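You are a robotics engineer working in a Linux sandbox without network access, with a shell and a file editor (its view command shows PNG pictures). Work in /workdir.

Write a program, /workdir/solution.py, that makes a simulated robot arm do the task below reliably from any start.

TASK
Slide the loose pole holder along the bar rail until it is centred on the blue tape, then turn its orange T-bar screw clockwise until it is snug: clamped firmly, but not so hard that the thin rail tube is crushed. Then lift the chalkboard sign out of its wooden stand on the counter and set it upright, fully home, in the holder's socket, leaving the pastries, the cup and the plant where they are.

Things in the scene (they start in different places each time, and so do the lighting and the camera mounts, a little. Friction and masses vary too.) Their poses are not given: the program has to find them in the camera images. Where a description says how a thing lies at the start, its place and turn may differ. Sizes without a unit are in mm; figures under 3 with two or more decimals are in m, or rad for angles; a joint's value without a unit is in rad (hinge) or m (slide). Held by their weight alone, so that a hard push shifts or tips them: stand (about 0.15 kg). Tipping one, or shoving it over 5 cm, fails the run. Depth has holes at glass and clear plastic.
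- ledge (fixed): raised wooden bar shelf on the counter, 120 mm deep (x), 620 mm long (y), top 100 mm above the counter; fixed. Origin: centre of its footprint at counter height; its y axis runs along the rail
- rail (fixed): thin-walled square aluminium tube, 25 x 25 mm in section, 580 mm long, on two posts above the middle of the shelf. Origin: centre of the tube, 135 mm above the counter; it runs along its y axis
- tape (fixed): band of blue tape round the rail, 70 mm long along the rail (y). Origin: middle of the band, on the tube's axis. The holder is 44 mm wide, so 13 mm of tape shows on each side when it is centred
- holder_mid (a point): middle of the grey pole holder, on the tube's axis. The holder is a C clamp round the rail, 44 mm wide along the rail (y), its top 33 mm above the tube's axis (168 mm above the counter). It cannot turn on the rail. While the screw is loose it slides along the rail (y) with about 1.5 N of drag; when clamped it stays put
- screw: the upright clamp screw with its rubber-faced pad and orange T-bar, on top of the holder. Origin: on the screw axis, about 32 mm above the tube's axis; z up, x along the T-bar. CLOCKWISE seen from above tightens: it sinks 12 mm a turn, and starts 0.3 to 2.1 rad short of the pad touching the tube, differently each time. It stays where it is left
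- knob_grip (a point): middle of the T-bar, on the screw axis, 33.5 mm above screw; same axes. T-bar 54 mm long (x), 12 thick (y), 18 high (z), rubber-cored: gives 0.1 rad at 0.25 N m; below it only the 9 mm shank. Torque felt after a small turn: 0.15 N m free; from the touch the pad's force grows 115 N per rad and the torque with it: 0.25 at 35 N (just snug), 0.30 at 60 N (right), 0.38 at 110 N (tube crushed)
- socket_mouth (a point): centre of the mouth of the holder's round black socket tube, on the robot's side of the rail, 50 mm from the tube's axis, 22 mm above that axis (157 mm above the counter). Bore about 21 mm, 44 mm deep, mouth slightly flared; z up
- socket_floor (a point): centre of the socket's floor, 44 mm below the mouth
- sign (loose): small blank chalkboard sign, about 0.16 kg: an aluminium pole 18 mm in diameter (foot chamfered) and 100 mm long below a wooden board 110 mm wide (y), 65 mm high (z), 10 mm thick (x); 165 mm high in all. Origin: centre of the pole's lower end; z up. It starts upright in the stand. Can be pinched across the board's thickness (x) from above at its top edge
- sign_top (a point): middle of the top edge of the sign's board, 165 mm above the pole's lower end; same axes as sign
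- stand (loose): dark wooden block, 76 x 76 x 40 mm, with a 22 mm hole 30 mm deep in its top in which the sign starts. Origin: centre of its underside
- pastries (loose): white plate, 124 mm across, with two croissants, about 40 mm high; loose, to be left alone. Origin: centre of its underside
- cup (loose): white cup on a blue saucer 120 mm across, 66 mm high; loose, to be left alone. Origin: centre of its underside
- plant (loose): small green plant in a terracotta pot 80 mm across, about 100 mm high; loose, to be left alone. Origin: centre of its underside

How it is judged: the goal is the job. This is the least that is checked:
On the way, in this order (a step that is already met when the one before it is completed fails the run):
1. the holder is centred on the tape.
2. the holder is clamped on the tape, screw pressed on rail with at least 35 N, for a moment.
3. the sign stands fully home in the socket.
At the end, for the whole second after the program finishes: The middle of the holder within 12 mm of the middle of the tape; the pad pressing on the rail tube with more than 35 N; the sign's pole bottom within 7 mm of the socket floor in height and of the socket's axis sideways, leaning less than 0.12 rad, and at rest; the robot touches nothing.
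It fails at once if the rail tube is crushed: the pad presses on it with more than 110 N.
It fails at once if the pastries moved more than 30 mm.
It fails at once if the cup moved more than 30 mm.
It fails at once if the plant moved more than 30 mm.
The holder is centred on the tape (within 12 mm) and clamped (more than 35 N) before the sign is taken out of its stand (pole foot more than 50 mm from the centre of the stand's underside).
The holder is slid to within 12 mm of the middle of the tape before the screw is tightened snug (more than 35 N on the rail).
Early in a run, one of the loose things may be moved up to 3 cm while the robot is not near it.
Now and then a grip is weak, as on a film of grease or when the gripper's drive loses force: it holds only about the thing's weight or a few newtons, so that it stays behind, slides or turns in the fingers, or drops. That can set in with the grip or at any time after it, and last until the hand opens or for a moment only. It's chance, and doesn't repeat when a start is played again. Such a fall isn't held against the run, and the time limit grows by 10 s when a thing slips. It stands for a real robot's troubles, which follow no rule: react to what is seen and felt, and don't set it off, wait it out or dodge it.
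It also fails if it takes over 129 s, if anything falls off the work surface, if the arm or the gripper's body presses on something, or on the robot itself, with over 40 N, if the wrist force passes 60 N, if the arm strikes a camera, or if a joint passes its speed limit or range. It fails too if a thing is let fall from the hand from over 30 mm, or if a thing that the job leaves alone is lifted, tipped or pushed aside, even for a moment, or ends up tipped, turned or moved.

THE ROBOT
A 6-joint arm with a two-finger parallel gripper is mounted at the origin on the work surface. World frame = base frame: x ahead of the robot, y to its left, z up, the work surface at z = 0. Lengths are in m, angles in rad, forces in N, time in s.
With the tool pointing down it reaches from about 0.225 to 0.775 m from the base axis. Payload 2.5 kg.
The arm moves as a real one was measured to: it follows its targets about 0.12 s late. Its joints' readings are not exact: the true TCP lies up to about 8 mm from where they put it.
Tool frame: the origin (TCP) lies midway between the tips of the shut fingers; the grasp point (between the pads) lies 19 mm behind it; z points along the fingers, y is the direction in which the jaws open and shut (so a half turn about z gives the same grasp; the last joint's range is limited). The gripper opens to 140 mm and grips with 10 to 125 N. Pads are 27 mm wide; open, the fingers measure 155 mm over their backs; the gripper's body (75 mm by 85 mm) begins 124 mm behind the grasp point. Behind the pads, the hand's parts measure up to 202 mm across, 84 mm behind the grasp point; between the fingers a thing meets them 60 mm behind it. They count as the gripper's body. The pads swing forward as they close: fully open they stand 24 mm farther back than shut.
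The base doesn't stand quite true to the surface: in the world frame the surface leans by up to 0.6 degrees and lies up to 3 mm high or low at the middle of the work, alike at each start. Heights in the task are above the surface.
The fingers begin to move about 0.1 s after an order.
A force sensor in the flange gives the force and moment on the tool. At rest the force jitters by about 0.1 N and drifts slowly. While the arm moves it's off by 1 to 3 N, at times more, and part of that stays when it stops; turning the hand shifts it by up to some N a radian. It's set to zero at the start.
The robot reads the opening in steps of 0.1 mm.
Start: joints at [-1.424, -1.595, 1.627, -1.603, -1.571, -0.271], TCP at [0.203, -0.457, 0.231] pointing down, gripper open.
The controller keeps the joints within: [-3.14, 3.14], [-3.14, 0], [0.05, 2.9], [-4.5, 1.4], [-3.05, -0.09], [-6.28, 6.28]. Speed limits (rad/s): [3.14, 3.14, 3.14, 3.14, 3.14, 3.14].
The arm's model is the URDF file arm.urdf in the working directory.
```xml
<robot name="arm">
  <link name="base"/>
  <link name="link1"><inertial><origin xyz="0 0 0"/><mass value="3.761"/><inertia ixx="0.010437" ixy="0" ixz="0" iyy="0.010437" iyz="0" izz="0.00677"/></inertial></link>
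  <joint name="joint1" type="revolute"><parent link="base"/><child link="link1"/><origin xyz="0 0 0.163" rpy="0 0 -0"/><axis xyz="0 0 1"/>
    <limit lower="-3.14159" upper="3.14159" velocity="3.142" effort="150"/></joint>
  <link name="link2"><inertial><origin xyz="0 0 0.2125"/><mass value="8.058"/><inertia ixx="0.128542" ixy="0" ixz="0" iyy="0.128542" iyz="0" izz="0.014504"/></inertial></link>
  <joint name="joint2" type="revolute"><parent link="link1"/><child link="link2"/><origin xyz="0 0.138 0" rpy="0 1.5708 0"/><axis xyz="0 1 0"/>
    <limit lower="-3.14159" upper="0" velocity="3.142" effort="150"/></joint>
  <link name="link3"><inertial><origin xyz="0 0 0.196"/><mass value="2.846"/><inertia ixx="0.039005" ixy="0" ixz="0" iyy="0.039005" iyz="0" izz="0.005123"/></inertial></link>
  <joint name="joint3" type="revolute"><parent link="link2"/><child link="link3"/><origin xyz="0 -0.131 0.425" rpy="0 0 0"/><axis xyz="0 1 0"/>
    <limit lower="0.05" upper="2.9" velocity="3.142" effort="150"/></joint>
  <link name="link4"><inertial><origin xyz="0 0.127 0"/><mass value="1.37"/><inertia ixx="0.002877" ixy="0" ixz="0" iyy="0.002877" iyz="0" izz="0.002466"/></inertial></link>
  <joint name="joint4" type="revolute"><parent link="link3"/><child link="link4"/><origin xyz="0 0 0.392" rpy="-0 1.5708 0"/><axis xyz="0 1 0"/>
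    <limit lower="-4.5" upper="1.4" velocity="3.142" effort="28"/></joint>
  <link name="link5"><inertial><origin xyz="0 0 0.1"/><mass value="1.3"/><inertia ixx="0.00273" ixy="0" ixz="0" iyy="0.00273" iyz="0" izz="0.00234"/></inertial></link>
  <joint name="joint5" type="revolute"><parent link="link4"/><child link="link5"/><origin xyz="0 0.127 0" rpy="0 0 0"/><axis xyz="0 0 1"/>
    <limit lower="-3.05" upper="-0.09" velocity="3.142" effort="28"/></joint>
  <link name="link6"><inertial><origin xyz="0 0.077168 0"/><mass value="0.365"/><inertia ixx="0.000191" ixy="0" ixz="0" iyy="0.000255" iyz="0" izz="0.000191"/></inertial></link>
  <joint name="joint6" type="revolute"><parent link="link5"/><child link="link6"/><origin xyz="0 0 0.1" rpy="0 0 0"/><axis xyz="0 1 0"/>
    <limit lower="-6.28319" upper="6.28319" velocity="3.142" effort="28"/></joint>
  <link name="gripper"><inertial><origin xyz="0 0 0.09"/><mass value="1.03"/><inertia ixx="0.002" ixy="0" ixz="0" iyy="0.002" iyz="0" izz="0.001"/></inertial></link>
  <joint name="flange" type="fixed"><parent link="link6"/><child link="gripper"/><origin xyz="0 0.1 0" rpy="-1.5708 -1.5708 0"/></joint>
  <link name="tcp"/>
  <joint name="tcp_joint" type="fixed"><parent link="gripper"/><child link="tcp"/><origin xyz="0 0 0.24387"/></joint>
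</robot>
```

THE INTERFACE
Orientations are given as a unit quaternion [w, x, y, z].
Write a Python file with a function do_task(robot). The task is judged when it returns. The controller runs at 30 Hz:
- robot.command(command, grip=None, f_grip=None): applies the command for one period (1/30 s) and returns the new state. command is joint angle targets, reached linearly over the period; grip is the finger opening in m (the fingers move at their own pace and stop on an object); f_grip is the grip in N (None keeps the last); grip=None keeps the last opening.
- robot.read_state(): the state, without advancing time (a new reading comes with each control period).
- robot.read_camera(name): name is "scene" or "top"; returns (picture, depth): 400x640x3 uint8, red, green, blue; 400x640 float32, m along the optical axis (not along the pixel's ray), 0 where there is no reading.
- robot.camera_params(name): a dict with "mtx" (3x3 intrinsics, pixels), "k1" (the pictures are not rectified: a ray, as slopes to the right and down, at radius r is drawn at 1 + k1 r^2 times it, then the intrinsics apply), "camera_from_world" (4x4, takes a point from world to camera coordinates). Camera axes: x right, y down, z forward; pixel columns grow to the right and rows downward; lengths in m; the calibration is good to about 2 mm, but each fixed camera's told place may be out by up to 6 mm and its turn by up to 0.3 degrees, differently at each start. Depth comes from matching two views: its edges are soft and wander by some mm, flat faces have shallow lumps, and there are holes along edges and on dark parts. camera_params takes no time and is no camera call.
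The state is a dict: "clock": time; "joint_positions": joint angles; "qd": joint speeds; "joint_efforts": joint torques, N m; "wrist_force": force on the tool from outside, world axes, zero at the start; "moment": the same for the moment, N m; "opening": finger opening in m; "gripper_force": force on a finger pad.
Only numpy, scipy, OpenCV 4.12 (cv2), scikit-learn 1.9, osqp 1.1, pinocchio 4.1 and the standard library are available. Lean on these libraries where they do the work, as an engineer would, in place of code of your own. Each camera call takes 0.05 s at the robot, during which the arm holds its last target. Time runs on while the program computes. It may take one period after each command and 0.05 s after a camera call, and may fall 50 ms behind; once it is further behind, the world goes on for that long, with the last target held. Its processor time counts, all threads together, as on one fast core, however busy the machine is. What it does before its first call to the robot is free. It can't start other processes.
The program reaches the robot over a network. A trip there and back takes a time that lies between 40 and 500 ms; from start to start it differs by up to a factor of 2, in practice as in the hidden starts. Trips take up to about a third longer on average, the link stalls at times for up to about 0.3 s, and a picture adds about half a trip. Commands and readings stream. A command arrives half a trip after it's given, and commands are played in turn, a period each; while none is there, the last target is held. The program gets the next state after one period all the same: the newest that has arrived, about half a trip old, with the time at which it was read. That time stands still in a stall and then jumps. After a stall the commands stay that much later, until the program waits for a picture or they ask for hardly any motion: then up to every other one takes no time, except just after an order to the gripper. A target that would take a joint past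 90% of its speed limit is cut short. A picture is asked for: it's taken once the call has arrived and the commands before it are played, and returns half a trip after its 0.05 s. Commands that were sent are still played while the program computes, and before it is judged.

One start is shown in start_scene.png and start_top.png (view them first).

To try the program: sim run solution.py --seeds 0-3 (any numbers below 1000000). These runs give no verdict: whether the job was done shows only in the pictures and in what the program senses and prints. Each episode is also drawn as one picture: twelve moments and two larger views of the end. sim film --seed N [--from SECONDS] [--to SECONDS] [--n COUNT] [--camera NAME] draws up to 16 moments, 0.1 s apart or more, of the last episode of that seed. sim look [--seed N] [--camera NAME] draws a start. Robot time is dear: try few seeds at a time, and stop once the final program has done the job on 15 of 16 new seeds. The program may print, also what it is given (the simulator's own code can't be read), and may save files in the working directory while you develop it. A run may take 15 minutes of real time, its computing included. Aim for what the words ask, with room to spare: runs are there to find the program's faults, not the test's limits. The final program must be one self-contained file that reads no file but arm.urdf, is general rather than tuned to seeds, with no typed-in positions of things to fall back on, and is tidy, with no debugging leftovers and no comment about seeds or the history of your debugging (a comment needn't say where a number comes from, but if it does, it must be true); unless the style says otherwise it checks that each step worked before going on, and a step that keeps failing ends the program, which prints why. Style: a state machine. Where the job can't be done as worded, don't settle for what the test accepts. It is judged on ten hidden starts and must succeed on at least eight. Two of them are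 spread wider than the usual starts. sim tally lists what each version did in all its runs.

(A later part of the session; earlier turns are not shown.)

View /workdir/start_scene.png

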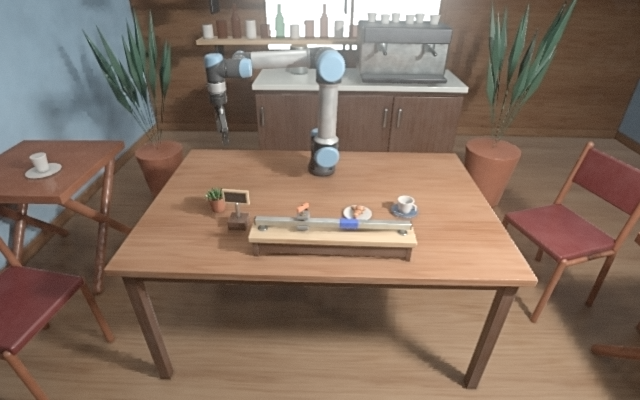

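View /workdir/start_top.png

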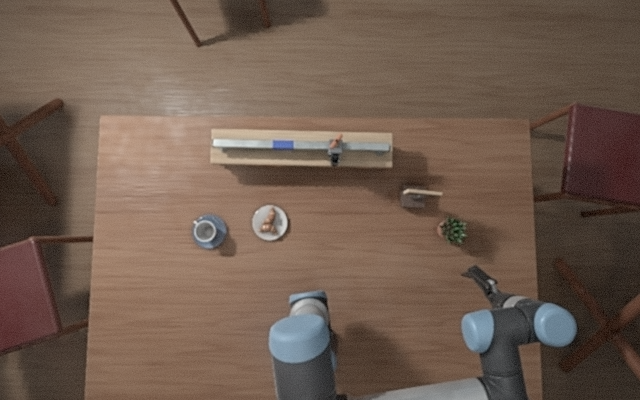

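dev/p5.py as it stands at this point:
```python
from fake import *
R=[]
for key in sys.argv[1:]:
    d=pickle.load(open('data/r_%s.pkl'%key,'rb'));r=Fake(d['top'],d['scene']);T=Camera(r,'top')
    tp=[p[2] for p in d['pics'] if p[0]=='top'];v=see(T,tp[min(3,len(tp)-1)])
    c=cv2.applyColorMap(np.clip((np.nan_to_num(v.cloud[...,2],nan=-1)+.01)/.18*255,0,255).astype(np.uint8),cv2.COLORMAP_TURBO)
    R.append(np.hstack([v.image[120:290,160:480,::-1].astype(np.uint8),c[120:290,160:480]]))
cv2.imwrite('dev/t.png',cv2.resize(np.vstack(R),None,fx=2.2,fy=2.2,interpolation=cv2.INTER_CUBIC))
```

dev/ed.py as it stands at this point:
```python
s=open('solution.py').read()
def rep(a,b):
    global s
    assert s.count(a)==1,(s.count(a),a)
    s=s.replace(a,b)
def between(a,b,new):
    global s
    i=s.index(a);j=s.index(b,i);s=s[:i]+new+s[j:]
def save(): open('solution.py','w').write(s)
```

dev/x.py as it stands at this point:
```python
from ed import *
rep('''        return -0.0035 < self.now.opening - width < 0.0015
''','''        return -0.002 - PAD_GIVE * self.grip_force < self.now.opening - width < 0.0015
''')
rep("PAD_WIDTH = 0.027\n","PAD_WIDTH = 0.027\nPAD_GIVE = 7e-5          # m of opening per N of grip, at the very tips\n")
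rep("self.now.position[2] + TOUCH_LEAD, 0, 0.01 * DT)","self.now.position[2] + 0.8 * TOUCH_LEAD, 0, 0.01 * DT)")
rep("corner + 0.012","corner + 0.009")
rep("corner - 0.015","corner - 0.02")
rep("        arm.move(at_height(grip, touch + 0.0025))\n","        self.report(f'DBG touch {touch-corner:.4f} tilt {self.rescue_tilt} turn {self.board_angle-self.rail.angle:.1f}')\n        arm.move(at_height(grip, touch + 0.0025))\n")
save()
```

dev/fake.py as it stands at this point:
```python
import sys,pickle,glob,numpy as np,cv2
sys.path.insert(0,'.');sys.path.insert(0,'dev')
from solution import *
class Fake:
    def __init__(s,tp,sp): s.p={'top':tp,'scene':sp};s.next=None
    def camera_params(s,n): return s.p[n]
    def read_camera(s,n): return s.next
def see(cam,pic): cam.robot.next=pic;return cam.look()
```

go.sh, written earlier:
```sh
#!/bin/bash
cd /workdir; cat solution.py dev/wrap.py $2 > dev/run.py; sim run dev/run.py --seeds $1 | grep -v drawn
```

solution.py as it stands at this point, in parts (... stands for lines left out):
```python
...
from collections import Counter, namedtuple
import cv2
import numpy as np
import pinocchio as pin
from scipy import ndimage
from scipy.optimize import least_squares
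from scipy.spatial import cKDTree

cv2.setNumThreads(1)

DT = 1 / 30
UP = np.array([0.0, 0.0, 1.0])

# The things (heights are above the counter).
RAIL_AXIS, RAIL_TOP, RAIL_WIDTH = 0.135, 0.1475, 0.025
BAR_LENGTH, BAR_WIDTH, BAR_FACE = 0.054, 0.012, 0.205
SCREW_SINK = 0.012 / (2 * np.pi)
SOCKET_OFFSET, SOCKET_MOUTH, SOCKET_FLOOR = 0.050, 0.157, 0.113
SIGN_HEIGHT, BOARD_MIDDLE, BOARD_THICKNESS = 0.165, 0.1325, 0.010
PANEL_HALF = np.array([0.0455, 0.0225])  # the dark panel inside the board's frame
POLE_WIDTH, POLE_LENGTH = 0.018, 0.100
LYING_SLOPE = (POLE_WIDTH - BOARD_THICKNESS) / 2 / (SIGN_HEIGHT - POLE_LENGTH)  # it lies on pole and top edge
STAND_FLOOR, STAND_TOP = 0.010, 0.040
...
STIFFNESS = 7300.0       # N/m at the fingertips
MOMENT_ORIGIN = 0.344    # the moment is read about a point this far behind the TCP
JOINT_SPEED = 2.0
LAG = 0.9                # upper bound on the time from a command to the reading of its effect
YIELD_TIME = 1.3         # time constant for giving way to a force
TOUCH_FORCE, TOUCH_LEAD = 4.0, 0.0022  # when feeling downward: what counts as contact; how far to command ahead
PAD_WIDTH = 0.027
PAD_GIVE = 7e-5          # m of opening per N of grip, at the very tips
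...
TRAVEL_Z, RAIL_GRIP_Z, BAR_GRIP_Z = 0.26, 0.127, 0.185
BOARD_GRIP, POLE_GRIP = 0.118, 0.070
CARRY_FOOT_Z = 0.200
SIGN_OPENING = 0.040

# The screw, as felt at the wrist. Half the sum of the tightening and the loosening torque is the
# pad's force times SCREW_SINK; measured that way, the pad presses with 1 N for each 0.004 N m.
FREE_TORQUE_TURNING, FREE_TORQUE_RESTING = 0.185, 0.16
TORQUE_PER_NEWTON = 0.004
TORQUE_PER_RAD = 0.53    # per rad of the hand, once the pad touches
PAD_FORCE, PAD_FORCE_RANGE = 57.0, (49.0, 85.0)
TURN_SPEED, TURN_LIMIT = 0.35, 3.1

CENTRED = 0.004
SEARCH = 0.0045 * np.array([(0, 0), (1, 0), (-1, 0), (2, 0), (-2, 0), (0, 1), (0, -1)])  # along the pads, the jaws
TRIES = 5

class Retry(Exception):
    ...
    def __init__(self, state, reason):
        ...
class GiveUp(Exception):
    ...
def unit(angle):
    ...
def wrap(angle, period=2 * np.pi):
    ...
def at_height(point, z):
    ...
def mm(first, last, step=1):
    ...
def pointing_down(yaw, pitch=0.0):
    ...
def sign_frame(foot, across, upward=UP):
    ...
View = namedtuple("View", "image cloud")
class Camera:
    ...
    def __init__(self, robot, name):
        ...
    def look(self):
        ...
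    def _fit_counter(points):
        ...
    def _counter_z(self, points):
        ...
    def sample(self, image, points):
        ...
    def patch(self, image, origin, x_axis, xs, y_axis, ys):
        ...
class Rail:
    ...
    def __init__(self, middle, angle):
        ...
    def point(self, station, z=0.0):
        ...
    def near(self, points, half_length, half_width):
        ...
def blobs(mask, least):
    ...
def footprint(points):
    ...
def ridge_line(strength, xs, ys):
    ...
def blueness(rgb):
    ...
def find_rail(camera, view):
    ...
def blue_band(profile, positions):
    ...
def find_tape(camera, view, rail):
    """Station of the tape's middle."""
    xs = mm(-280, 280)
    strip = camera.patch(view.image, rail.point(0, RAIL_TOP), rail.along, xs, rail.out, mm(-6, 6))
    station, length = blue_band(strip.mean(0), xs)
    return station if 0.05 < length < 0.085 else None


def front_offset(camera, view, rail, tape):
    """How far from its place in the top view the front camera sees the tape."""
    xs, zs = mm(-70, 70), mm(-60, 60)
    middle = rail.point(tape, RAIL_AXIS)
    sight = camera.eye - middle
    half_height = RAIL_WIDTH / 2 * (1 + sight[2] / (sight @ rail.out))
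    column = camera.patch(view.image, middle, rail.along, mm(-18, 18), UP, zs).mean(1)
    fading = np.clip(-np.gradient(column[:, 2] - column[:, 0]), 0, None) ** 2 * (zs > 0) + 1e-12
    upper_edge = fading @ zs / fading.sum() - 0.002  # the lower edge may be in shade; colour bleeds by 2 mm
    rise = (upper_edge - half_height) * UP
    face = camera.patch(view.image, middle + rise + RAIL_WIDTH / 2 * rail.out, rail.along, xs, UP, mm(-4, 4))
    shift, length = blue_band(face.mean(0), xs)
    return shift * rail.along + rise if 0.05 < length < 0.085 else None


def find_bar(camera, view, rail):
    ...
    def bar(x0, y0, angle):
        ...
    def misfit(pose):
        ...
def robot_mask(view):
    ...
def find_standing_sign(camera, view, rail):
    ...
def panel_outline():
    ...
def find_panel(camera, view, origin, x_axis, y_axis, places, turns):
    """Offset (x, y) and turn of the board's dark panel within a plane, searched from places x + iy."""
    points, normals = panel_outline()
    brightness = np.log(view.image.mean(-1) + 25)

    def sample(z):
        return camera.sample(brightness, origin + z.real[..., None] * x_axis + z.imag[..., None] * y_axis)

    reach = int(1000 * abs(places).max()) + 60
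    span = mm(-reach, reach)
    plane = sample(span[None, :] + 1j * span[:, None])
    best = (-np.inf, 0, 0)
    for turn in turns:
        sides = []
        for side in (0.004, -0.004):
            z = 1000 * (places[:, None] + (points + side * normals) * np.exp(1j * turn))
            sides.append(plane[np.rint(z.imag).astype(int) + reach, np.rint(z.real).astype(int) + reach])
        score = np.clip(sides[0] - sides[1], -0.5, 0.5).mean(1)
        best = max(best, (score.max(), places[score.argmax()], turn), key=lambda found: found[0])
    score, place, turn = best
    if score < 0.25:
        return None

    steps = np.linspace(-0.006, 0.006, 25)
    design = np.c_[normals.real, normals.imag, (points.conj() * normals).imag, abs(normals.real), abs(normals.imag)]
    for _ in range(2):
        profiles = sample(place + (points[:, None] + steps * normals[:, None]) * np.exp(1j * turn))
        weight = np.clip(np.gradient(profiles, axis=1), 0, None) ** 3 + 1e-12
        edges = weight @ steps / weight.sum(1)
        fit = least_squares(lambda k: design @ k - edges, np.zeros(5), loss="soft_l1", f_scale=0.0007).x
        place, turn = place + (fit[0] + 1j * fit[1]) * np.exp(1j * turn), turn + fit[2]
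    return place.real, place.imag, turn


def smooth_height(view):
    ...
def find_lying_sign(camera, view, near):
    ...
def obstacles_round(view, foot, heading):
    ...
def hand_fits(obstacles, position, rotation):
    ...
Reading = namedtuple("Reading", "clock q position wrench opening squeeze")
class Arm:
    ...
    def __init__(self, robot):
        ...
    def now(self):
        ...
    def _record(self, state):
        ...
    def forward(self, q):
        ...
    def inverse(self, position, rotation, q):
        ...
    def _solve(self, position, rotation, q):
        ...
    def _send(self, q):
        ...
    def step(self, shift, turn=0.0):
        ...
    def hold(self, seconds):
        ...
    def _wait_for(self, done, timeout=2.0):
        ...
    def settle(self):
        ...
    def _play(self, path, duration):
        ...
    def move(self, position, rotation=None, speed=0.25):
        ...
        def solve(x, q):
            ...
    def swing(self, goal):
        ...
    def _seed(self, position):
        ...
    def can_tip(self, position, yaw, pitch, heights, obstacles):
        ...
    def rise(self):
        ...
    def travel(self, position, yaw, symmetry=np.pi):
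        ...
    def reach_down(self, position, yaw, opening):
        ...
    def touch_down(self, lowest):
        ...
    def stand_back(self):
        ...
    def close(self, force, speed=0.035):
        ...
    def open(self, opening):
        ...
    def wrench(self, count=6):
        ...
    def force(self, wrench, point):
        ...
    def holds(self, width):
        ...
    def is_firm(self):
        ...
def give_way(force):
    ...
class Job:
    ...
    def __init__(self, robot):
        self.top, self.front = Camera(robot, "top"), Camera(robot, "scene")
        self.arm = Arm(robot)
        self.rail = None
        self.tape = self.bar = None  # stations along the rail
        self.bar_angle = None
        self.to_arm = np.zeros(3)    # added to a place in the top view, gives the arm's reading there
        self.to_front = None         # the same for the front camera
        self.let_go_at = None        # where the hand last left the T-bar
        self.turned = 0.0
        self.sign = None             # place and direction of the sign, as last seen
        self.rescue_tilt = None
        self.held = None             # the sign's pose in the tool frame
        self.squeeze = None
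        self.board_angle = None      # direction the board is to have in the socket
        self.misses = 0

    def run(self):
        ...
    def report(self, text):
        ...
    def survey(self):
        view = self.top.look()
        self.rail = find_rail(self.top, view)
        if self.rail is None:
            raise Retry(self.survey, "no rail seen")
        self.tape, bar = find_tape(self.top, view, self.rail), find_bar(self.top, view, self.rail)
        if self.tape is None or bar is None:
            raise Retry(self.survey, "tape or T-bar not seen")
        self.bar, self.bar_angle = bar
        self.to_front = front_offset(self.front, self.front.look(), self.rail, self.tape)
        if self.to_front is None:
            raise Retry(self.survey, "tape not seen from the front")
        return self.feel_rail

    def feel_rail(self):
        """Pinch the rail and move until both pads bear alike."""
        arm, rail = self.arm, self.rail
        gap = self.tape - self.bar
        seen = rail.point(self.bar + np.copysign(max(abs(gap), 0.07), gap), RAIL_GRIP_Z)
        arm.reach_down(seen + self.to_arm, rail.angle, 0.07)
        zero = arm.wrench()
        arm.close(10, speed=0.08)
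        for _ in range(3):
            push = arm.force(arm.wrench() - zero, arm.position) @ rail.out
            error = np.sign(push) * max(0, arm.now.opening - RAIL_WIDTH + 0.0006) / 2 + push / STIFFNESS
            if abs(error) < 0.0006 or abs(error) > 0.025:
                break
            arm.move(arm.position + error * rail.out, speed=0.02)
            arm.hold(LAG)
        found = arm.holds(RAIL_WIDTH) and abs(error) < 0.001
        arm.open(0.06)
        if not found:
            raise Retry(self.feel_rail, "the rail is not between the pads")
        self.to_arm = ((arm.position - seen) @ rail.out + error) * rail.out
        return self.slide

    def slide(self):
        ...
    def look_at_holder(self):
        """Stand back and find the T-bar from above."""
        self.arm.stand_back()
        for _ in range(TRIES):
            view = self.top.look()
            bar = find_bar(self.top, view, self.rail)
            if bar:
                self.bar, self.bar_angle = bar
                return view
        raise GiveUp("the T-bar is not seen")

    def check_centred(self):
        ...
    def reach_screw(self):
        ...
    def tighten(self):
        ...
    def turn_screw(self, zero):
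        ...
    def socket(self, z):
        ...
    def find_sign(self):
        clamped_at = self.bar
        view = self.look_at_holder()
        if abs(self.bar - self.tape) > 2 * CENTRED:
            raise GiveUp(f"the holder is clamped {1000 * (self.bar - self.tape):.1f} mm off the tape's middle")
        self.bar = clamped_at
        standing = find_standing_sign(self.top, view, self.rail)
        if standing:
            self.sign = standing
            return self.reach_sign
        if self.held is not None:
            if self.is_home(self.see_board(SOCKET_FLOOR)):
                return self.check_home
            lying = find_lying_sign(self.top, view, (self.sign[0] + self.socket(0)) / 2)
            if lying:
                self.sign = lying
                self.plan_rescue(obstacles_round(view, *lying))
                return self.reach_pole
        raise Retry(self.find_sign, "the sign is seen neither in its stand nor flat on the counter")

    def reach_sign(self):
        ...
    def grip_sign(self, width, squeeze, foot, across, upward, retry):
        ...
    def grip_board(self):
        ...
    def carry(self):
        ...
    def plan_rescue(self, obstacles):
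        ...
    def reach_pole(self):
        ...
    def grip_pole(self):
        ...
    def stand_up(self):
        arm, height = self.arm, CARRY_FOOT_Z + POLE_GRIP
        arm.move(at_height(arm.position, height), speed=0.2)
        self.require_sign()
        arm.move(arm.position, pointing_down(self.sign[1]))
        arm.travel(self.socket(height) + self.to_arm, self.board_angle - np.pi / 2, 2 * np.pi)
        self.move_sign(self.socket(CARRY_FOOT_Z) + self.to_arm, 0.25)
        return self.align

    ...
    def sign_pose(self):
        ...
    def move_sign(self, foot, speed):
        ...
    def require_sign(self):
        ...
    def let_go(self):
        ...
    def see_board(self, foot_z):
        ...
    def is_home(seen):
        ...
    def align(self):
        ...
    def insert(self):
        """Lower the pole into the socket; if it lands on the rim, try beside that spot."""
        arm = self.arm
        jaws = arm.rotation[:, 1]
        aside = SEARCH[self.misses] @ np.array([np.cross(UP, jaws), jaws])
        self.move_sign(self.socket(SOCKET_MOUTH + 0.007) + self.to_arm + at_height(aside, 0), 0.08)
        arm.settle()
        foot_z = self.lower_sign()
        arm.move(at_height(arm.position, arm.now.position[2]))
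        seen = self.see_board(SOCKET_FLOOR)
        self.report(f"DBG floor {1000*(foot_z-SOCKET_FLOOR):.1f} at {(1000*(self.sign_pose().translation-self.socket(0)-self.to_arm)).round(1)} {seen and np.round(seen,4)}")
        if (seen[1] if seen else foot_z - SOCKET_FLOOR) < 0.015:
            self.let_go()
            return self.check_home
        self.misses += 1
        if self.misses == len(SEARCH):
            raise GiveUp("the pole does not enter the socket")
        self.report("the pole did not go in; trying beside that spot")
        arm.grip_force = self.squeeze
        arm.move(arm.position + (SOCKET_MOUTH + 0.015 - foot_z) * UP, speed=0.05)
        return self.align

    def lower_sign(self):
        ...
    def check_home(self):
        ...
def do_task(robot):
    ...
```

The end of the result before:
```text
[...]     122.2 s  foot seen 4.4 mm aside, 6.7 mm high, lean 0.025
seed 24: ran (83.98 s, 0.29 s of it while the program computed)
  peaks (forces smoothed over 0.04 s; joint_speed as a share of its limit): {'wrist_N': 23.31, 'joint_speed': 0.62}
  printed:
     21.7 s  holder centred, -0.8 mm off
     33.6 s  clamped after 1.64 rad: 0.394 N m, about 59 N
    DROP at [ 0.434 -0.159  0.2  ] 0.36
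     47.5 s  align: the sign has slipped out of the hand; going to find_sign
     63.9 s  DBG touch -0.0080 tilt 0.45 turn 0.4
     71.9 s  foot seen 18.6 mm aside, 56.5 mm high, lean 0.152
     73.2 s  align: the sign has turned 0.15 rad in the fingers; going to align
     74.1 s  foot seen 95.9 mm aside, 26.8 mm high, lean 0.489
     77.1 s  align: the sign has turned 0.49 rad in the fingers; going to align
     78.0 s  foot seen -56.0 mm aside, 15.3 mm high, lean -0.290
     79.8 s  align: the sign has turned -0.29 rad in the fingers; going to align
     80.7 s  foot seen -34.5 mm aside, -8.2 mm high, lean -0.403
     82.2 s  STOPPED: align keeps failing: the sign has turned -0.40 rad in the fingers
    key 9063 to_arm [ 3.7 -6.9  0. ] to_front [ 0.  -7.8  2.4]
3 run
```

```bash
cd /workdir; sim film --seed 24 --from 66 --to 73 --n 8; sim film --seed 23 --from 69 --to 93 --n 12; ls data/r_16395.pkl -l; python3 - <<'E'
import pickle,numpy as np,cv2
R=[]
for k in ('14269','9063'):
    d=pickle.load(open('data/r_%s.pkl'%k,'rb'));sp=[p[2][0] for p in d['pics'] if p[0]=='scene'][2:5]
    R.append(np.hstack([cv2.resize(p[110:240,250:400,::-1],None,fx=4,fy=4,interpolation=cv2.INTER_CUBIC) for p in sp]))
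cv2.imwrite('dev/t.png',np.vstack(R))
E
python3 dev/plot.py data/r_9063.pkl dev/s.png 62 76
```

View /workdir/dev/t.png

View /workdir/dev/s.png

```text
picture: /workdir/pics/part_0_24.png
picture: /workdir/pics/part_1_23.png
-rw-r--r-- 1 agent agent 18372489 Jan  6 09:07 data/r_16395.pkl
```

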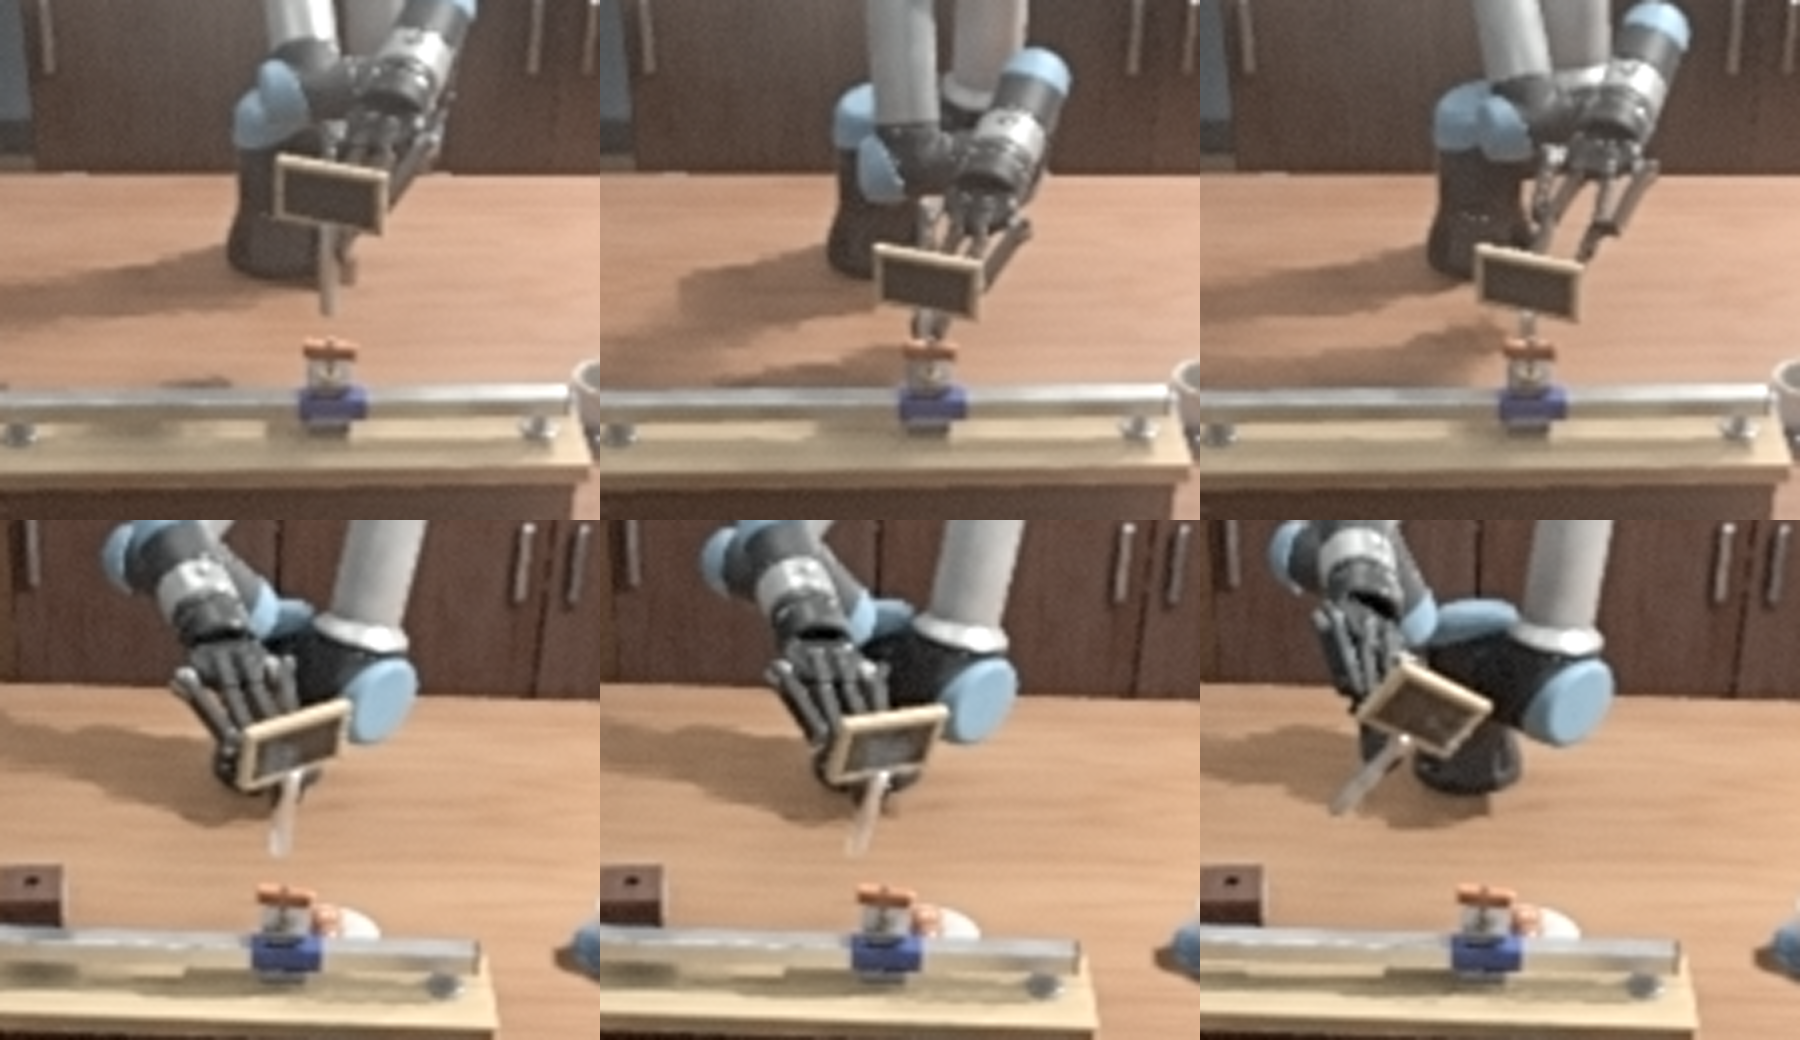

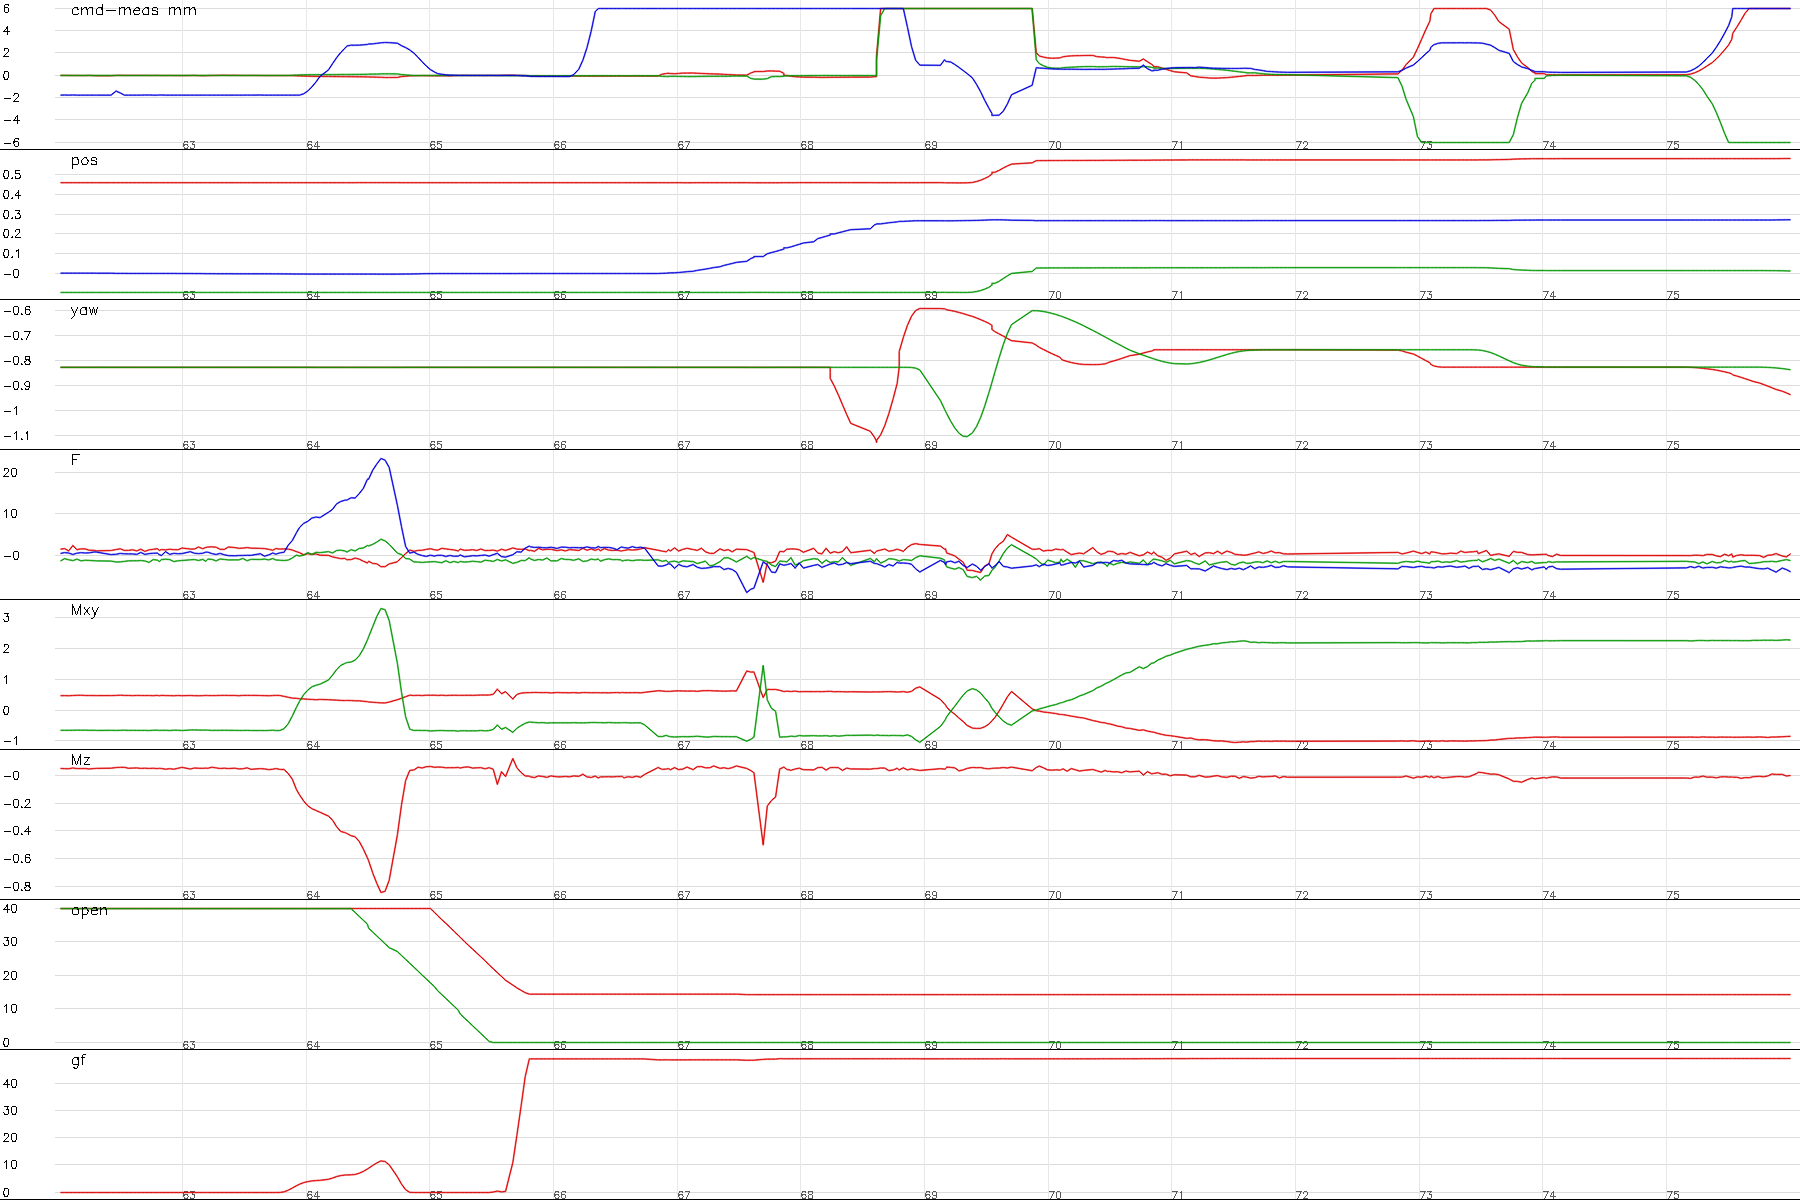

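View /workdir/pics/part_1_23.png

```bash
cd /workdir; python3 dev/p5.py 9063 16395
```

View /workdir/dev/t.png

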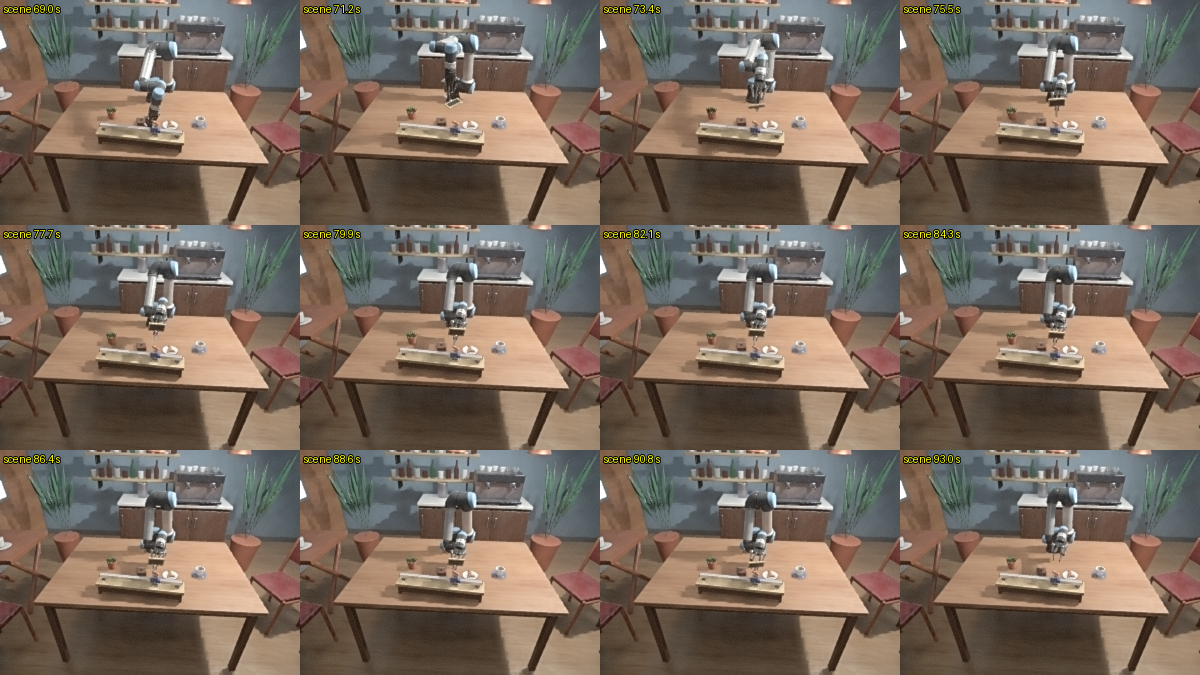

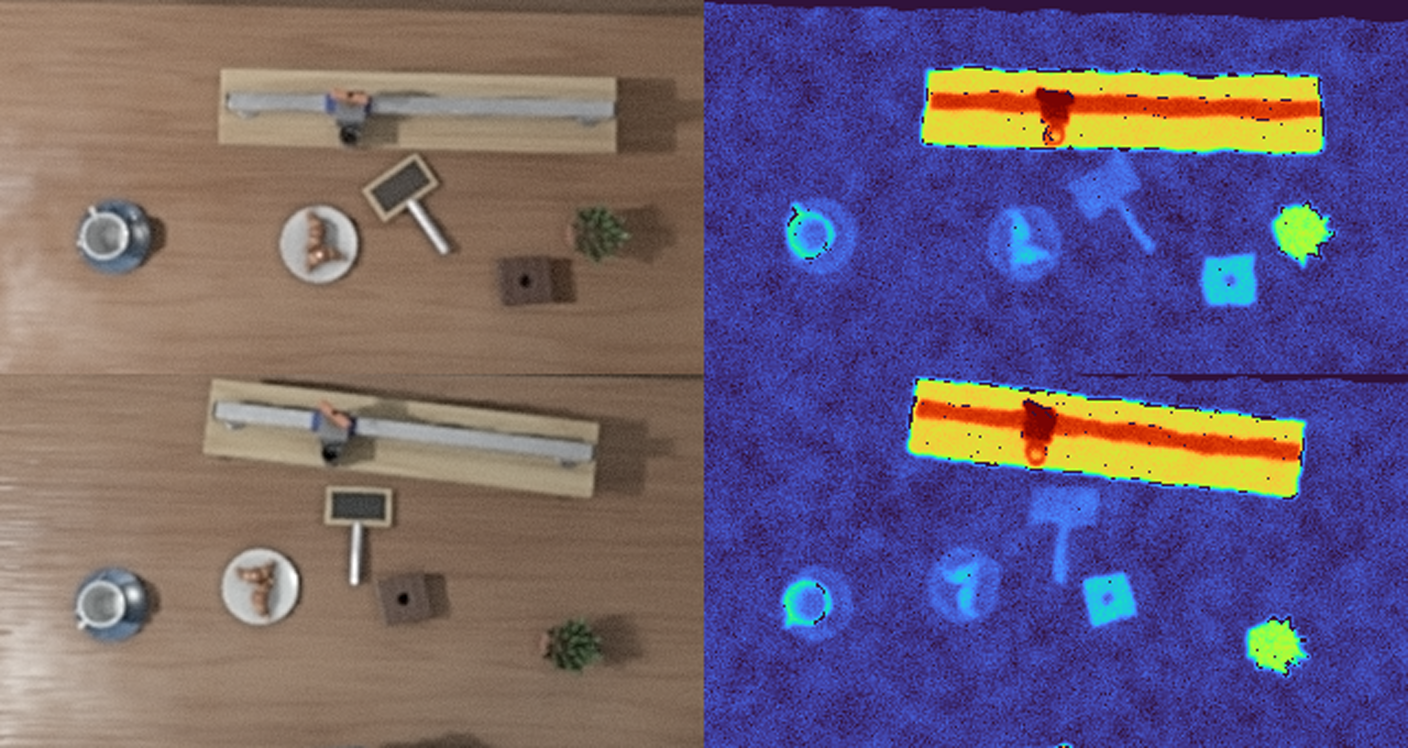

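```bash
cd /workdir; cat > dev/a6.py <<'E'
import pickle,glob,numpy as np,sys
from scipy.optimize import least_squares
for f in sorted(glob.glob('data/r_*.pkl')):
    L=pickle.load(open(f,'rb'))['log'];L=L[np.r_[True,np.diff(L[:,0])>0]]
    m=(L[:,17]>36)&(L[:,8]>.17)&(L[:,8]<.19)&(L[:,16]<.012);i=np.flatnonzero(m)
    if not len(i): continue
    M=L[i];th=M[:,9]-M[0,9];T=M[:,15];k=(th>max(.2,th[-1]-1.0))&(th<th[-1]-.02)
    r=least_squares(lambda p:p[0]+p[3]*(th[k]-p[2])+p[1]*np.maximum(0,th[k]-p[2])-T[k],[.2,.5,th[-1]-.4,0]).x
    z=L[i[-1]+6:i[-1]+14,15].mean();e=M[-10:-2]
    print(f[7:-4].ljust(6),'past knee %.3f slope %.2f free slope %.3f  load %.3f  zero drift %.3f  side %.1f Fz %.1f'%(th[-1]-r[2],r[1],r[3],e[:,15].mean()-z,z-(r[0]-.185),np.hypot(*(e[:,13:15].mean(0)-L[i[-1]+8,13:15]))/.34,e[:,12].mean()-L[i[-1]+6:i[-1]+14,12].mean()))
E
python3 dev/a6.py
```

```text
1185   past knee 0.374 slope 0.53 free slope 0.035  load 0.390  zero drift -0.005  side 2.5 Fz 1.5
12346  past knee 0.424 slope 0.48 free slope -0.011  load 0.381  zero drift 0.006  side 1.1 Fz 3.7
12830  past knee 0.399 slope 0.53 free slope -0.007  load 0.389  zero drift -0.001  side 1.7 Fz 2.0
13399  past knee 0.407 slope 0.53 free slope -0.022  load 0.386  zero drift -0.006  side 2.6 Fz 2.5
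14269  past knee 0.400 slope 0.47 free slope 0.039  load 0.392  zero drift -0.014  side 1.4 Fz 2.0
16395  past knee 0.514 slope 0.53 free slope -0.111  load 0.455  zero drift -0.034  side 1.8 Fz 2.6
17552  past knee 0.351 slope 0.56 free slope 0.046  load 0.373  zero drift 0.016  side 1.4 Fz 2.8
20506  past knee 0.375 slope 0.55 free slope 0.027  load 0.394  zero drift -0.007  side 1.0 Fz 3.1
26267  past knee 0.407 slope 0.54 free slope -0.035  load 0.395  zero drift -0.018  side 1.0 Fz 3.2
28157  past knee 0.444 slope 0.49 free slope -0.027  load 0.409  zero drift -0.016  side 1.4 Fz 1.9
4560   past knee 0.433 slope 0.48 free slope 0.023  load 0.411  zero drift 0.007  side 2.1 Fz 1.1
5319   past knee 0.424 slope 0.49 free slope -0.002  load 0.389  zero drift 0.001  side 0.9 Fz 1.6
5832   past knee 0.360 slope 0.54 free slope 0.034  load 0.373  zero drift 0.012  side 2.8 Fz 1.1
5960   past knee 0.387 slope 0.56 free slope -0.005  load 0.377  zero drift 0.003  side 1.9 Fz 3.7
5977   past knee 0.416 slope 0.51 free slope -0.009  load 0.391  zero drift -0.005  side 2.4 Fz 1.8
8030   past knee 0.454 slope 0.47 free slope 0.005  load 0.421  zero drift -0.022  side 2.9 Fz 1.6
9063   past knee 0.386 slope 0.54 free slope 0.003  load 0.387  zero drift -0.003  side 1.2 Fz 3.7
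9468   past knee 0.435 slope 0.52 free slope -0.023  load 0.403  zero drift -0.026  side 2.5 Fz 1.3
```

```bash
cd /workdir; cat > dev/x.py <<'E'
from ed import *
rep('''        arm, height = self.arm, CARRY_FOOT_Z + POLE_GRIP
        arm.move(at_height(arm.position, height), speed=0.2)
''','''        """Draw the sign out from under the shelf, lift it, and turn it upright over the socket."""
        arm, height = self.arm, CARRY_FOOT_Z + POLE_GRIP
        away = self.rail.out * np.sign((arm.position - self.rail.middle) @ self.rail.out)
        ends = [self.sign_pose() * np.array([0, y, z]) for y, z in ((0, 0), (-0.055, SIGN_HEIGHT), (0.055, SIGN_HEIGHT))]
        gap = min((end - self.to_arm - self.rail.middle) @ away for end in ends) - SHELF_HALF_DEPTH
        arm.move(arm.position + 0.025 * UP, speed=0.1)
        arm.move(arm.position + 0.025 * UP + np.clip(0.025 - gap, 0, 0.05) * away, speed=0.1)
        arm.move(at_height(arm.position, height), speed=0.2)
''')
rep("RAIL_AXIS, RAIL_TOP","SHELF_HALF_DEPTH = 0.060\nRAIL_AXIS, RAIL_TOP")
save()
E
python3 dev/x.py
cat > dev/faults.py <<'E'
def _setup(job):
    job.t1=job.t2=None
    see=job.see_board
    def biased(z):
        r=see(z)
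        return r and ((r[0]+.0075,r[1],r[2]) if z>.12 else r)
    job.see_board=biased
def _tamper(s,g,f):
    j=s.job;n=len(s.log)
    if j.t1 is None and j.turned>1.0: j.t1=n;print('TAMPER bar')
    if j.t1 is not None and n<j.t1+12: return .022,f
    if j.held is not None and j.t2 is None and j.sign_pose().translation[2]>.195: j.t2=n;print('TAMPER slide')
    if j.t2 is not None and n<j.t2+2: return .0105,f
    return g,f
E
dev/go.sh 30-31 dev/faults.py; dev/go.sh 23-24 dev/drop.py | grep -v "seen neither"
```

```text
seed 30: ran (82.78 s, 0.06 s of it while the program computed)
  peaks (forces smoothed over 0.04 s; joint_speed as a share of its limit): {'wrist_N': 21.82, 'joint_speed': 0.62}
  printed:
     21.5 s  holder centred, 0.6 mm off
    TAMPER bar
     31.4 s  tighten: the grip on the T-bar did not hold; going to tighten
     36.6 s  clamped after 1.72 rad: 0.375 N m, about 54 N
    TAMPER slide
     48.7 s  foot seen 9.7 mm aside, -10.6 mm high, lean -0.000
     54.9 s  DBG floor 45.2 at [-1.000e-01  0.000e+00  1.582e+02] [-0.0088  0.0454 -0.0048]
     54.9 s  the pole did not go in; trying beside that spot
     57.1 s  foot seen -1.4 mm aside, 0.3 mm high, lean -0.006
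     62.9 s  DBG floor 46.1 at [  0.   -4.5 159.1] [-0.0127  0.046  -0.006 ]
     62.9 s  the pole did not go in; trying beside that spot
     65.0 s  foot seen -4.3 mm aside, -0.4 mm high, lean 0.000
     77.2 s  DBG floor 1.8 at [-1.000e-01  5.000e+00  1.148e+02] [-0.0018  0.0006  0.0023]
     80.4 s  done: the sign stands in the socket, its foot seen -5.1 mm aside and -0.3 mm high, leaning -0.024 rad
    key 4658 to_arm [4.1 1.9 0. ] to_front [-0.1  4.7 -2.3]
seed 31: ran (70.01 s, 0.06 s of it while the program computed)
  peaks (forces smoothed over 0.04 s; joint_speed as a share of its limit): {'wrist_N': 24.53, 'joint_speed': 0.63}
  printed:
     22.5 s  holder centred, -1.5 mm off
    TAMPER bar
     31.7 s  tighten: the grip on the T-bar did not hold; going to tighten
     35.7 s  clamped after 1.45 rad: 0.401 N m, about 60 N
    TAMPER slide
     48.1 s  foot seen 5.3 mm aside, -19.1 mm high, lean -0.004
     53.7 s  DBG floor 42.9 at [-1.000e-01  0.000e+00  1.559e+02] [-0.0111  0.0431 -0.0235]
     53.7 s  the pole did not go in; trying beside that spot
     55.5 s  foot seen 0.1 mm aside, -0.8 mm high, lean 0.003
     65.5 s  DBG floor -1.4 at [  0.    5.4 111.6] [-0.003  -0.     -0.0111]
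     68.0 s  done: the sign stands in the socket, its foot seen -2.7 mm aside and -0.3 mm high, leaning -0.011 rad
    key 29949 to_arm [-10.    0.7   0. ] to_front [-0.  -3.5  5.6]
2 run
seed 23: ran (89.15 s, 0.28 s of it while the program computed)
  peaks (forces smoothed over 0.04 s; joint_speed as a share of its limit): {'wrist_N': 35.62, 'joint_speed': 0.62}
  printed:
     21.3 s  holder centred, -0.4 mm off
     34.9 s  clamped after 2.17 rad: 0.455 N m, about 74 N
    DROP at [ 0.467 -0.061  0.2  ] 0.16
     47.9 s  align: the sign has slipped out of the hand; going to find_sign
     62.8 s  DBG touch -0.0086 tilt 0.6 turn 0.0
     73.0 s  foot seen 4.6 mm aside, 10.2 mm high, lean 0.029
     84.2 s  DBG floor -0.2 at [ -0.8   0.2 112.8] [ 0.     -0.0005  0.005 ]
     86.8 s  done: the sign stands in the socket, its foot seen -0.2 mm aside and -1.7 mm high, leaning -0.014 rad
    key 16395 to_arm [-1.9  6.7  0. ] to_front [0.8 8.7 5. ]
seed 24: ran (93.42 s, 0.31 s of it while the program computed)
  peaks (forces smoothed over 0.04 s; joint_speed as a share of its limit): {'wrist_N': 25.44, 'joint_speed': 0.62}
  printed:
     21.7 s  holder centred, 0.0 mm off
     33.7 s  clamped after 1.63 rad: 0.391 N m, about 58 N
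    DROP at [ 0.437 -0.162  0.2  ] 0.36
     47.5 s  align: the sign has slipped out of the hand; going to find_sign
     64.0 s  DBG touch -0.0082 tilt 0.3 turn -0.4
     74.3 s  foot seen 0.6 mm aside, 4.8 mm high, lean 0.001
     87.8 s  DBG floor -2.1 at [ 1.000e-01 -3.000e-01  1.109e+02] [-0.0014 -0.0033 -0.0065]
     91.0 s  done: the sign stands in the socket, its foot seen 1.1 mm aside and -3.1 mm high, leaning 0.006 rad
    key 9063 to_arm [ 3.8 -7.1  0. ] to_front [ 0.1 -7.8  2.2]
2 run
```

```bash
cd /workdir; cat > dev/x.py <<'E'
from ed import *
import ed,re
ed.s=re.sub(r".*DBG.*\n","",ed.s)
rep("if (seen[1] if seen else foot_z - SOCKET_FLOOR) < 0.015:","if max(abs(seen[0]), abs(seen[1])) < 0.012 if seen else abs(foot_z - SOCKET_FLOOR) < 0.008:")
rep("(49.0, 85.0)","(49.0, 95.0)")
rep('''def front_offset(''','''def find_free_stretch(view, rail, wanted):
    """The station nearest to `wanted` where nothing tall stands beside the rail."""
    beside = rail.near(view.cloud, 0.3, 0.085) & ~rail.near(view.cloud, 0.3, 0.025) & (view.cloud[..., 2] > 0.125)
    taken = (view.cloud[beside] - rail.middle) @ rail.along
    stations = sorted(mm(-220, 220, 5), key=lambda station: abs(station - wanted))
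    return min(stations, key=lambda station: (abs(taken - station) < 0.045).sum() // 4)


def front_offset(''')
rep('''        self.bar, self.bar_angle = bar
        self.to_front''','''        self.bar, self.bar_angle = bar
        self.pinch_at = find_free_stretch(view, self.rail, self.tape)
        self.to_front''')
rep("        self.tape = self.bar = None  # stations along the rail\n","        self.tape = self.bar = self.pinch_at = None  # stations along the rail\n")
rep('''        gap = self.tape - self.bar
        seen = rail.point(self.bar + np.copysign(max(abs(gap), 0.07), gap), RAIL_GRIP_Z)
''','''        seen = rail.point(self.pinch_at, RAIL_GRIP_Z)
''')
save()
E
python3 dev/x.py; sed 's/    score, place, turn = best/    score, place, turn = best; SC.append(round(float(score),2))/; s/^DT = /SC=[]\nDT = /' solution.py > dev/solution_sc.py; cat > dev/p8.py <<'E'
import fake,pickle,glob
from solution_sc import *
for f in sorted(glob.glob('data/r_*.pkl')):
    d=pickle.load(open(f,'rb'));r=fake.Fake(d['top'],d['scene']);T,S=Camera(r,'top'),Camera(r,'scene')
    tp=[p[2] for p in d['pics'] if p[0]=='top'];sp=[p[2] for p in d['pics'] if p[0]=='scene']
    v=fake.see(T,tp[0]);rail=find_rail(T,v);tape=find_tape(T,v,rail);off=front_offset(S,fake.see(S,sp[0]),rail,tape);bar=find_bar(T,v,rail)
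    sg=[find_standing_sign(T,fake.see(T,p),rail) for p in tp[:3]];SC.clear()
    for p,z in ((1,.2),(-1,.113)):
        if len(sp)>2: find_panel(S,fake.see(S,sp[p]),rail.point(d['bar'],z+BOARD_MIDDLE)-.045*rail.out+off,rail.along,UP,(mm(-45,45,3)[None]+1j*mm(-60,60,3)[:,None]).ravel(),np.arange(-.6,.61,.1))
    h=v.cloud[...,2];on=((abs(h-.04)<.01)&(np.linalg.norm((v.cloud-sg[0][0])[...,:2],axis=-1)<.05)).sum()
    print(f[7:-4].ljust(6),'tape',rail.point(tape)[:2].round(2),'yaw %.2f bar %.2f gap %.2f'%(rail.angle-np.pi/2,wrap(bar[1]-rail.angle-np.pi/2,np.pi),tape-bar[0]),'pinch %.3f'%(find_free_stretch(v,rail,tape)-tape),'sign %.2f d %.3f spread %.1f stand %d'%(wrap(sg[0][1]-rail.angle,np.pi),(rail.middle-sg[0][0])@rail.out,1e3*np.ptp([s[0] for s in sg],axis=0).max(),on),SC)
E
python3 dev/p8.py
```

```text
1185   tape [0.52 0.04] yaw -0.10 bar -0.65 gap 0.20 pinch -0.001 sign -0.36 d 0.176 spread 0.6 stand 248 []
12346  tape [0.68 0.19] yaw -0.08 bar -0.41 gap 0.27 pinch -0.000 sign 0.25 d 0.261 spread 2.1 stand 291 [0.5, 0.5]
12830  tape [0.64 0.02] yaw -0.10 bar -0.30 gap 0.11 pinch 0.002 sign -0.41 d 0.139 spread 0.6 stand 290 []
13399  tape [0.51 0.05] yaw -0.11 bar -0.38 gap 0.23 pinch -0.001 sign 0.08 d 0.172 spread 0.5 stand 264 [0.5, 0.5]
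14269  tape [0.56 0.06] yaw 0.04 bar 0.13 gap 0.13 pinch 0.002 sign -0.41 d 0.110 spread 0.3 stand 264 [0.21, 0.43]
16395  tape [0.69 0.03] yaw -0.10 bar -0.21 gap 0.21 pinch -0.002 sign 0.19 d 0.245 spread 0.1 stand 250 [0.3, 0.49]
17552  tape [0.67 0.08] yaw -0.04 bar -0.58 gap 0.18 pinch -0.001 sign 0.79 d 0.122 spread 0.7 stand 265 [0.5, 0.5]
20506  tape [0.67 0.02] yaw 0.09 bar 0.11 gap 0.15 pinch -0.000 sign -0.02 d 0.135 spread 0.5 stand 264 [0.5, 0.5]
26267  tape [0.67 0.  ] yaw 0.01 bar -0.13 gap 0.18 pinch -0.001 sign 0.18 d 0.221 spread 0.8 stand 278 []
28157  tape [ 0.62 -0.04] yaw -0.09 bar -0.20 gap 0.13 pinch -0.000 sign 0.89 d 0.171 spread 1.4 stand 236 [0.44, 0.42]
29949  tape [0.62 0.02] yaw -0.01 bar -0.96 gap 0.21 pinch -0.001 sign -0.23 d 0.134 spread 0.7 stand 249 [0.49, 0.49]
4560   tape [ 0.57 -0.03] yaw 0.05 bar -0.22 gap 0.18 pinch 0.001 sign -0.35 d 0.188 spread 0.7 stand 246 [0.5, 0.5]
4658   tape [0.66 0.02] yaw 0.03 bar -0.54 gap 0.20 pinch 0.000 sign 0.45 d 0.146 spread 0.6 stand 259 [0.5, 0.5]
5319   tape [ 0.64 -0.03] yaw -0.03 bar -0.86 gap 0.12 pinch -0.001 sign 0.28 d 0.204 spread 1.5 stand 249 [0.5, 0.5]
5832   tape [0.55 0.16] yaw -0.11 bar -0.78 gap 0.14 pinch -0.001 sign 0.37 d 0.124 spread 0.9 stand 262 [0.5, 0.5]
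5960   tape [0.6  0.12] yaw -0.04 bar -0.03 gap 0.17 pinch 0.001 sign -0.22 d 0.190 spread 0.1 stand 268 [0.5, 0.5]
5977   tape [0.69 0.16] yaw -0.06 bar -0.73 gap 0.24 pinch 0.001 sign 0.29 d 0.268 spread 1.1 stand 287 [0.5, 0.5]
8030   tape [0.54 0.18] yaw -0.10 bar -0.57 gap 0.25 pinch 0.000 sign 0.41 d 0.182 spread 1.4 stand 240 [0.21, 0.08]
9063   tape [0.62 0.04] yaw 0.01 bar -0.29 gap 0.17 pinch -0.002 sign -0.01 d 0.262 spread 11.4 stand 296 [0.31, 0.49]
9468   tape [0.68 0.09] yaw -0.03 bar -0.51 gap 0.23 pinch -0.001 sign -0.10 d 0.322 spread 0.2 stand 291 [0.5, 0.5]
```

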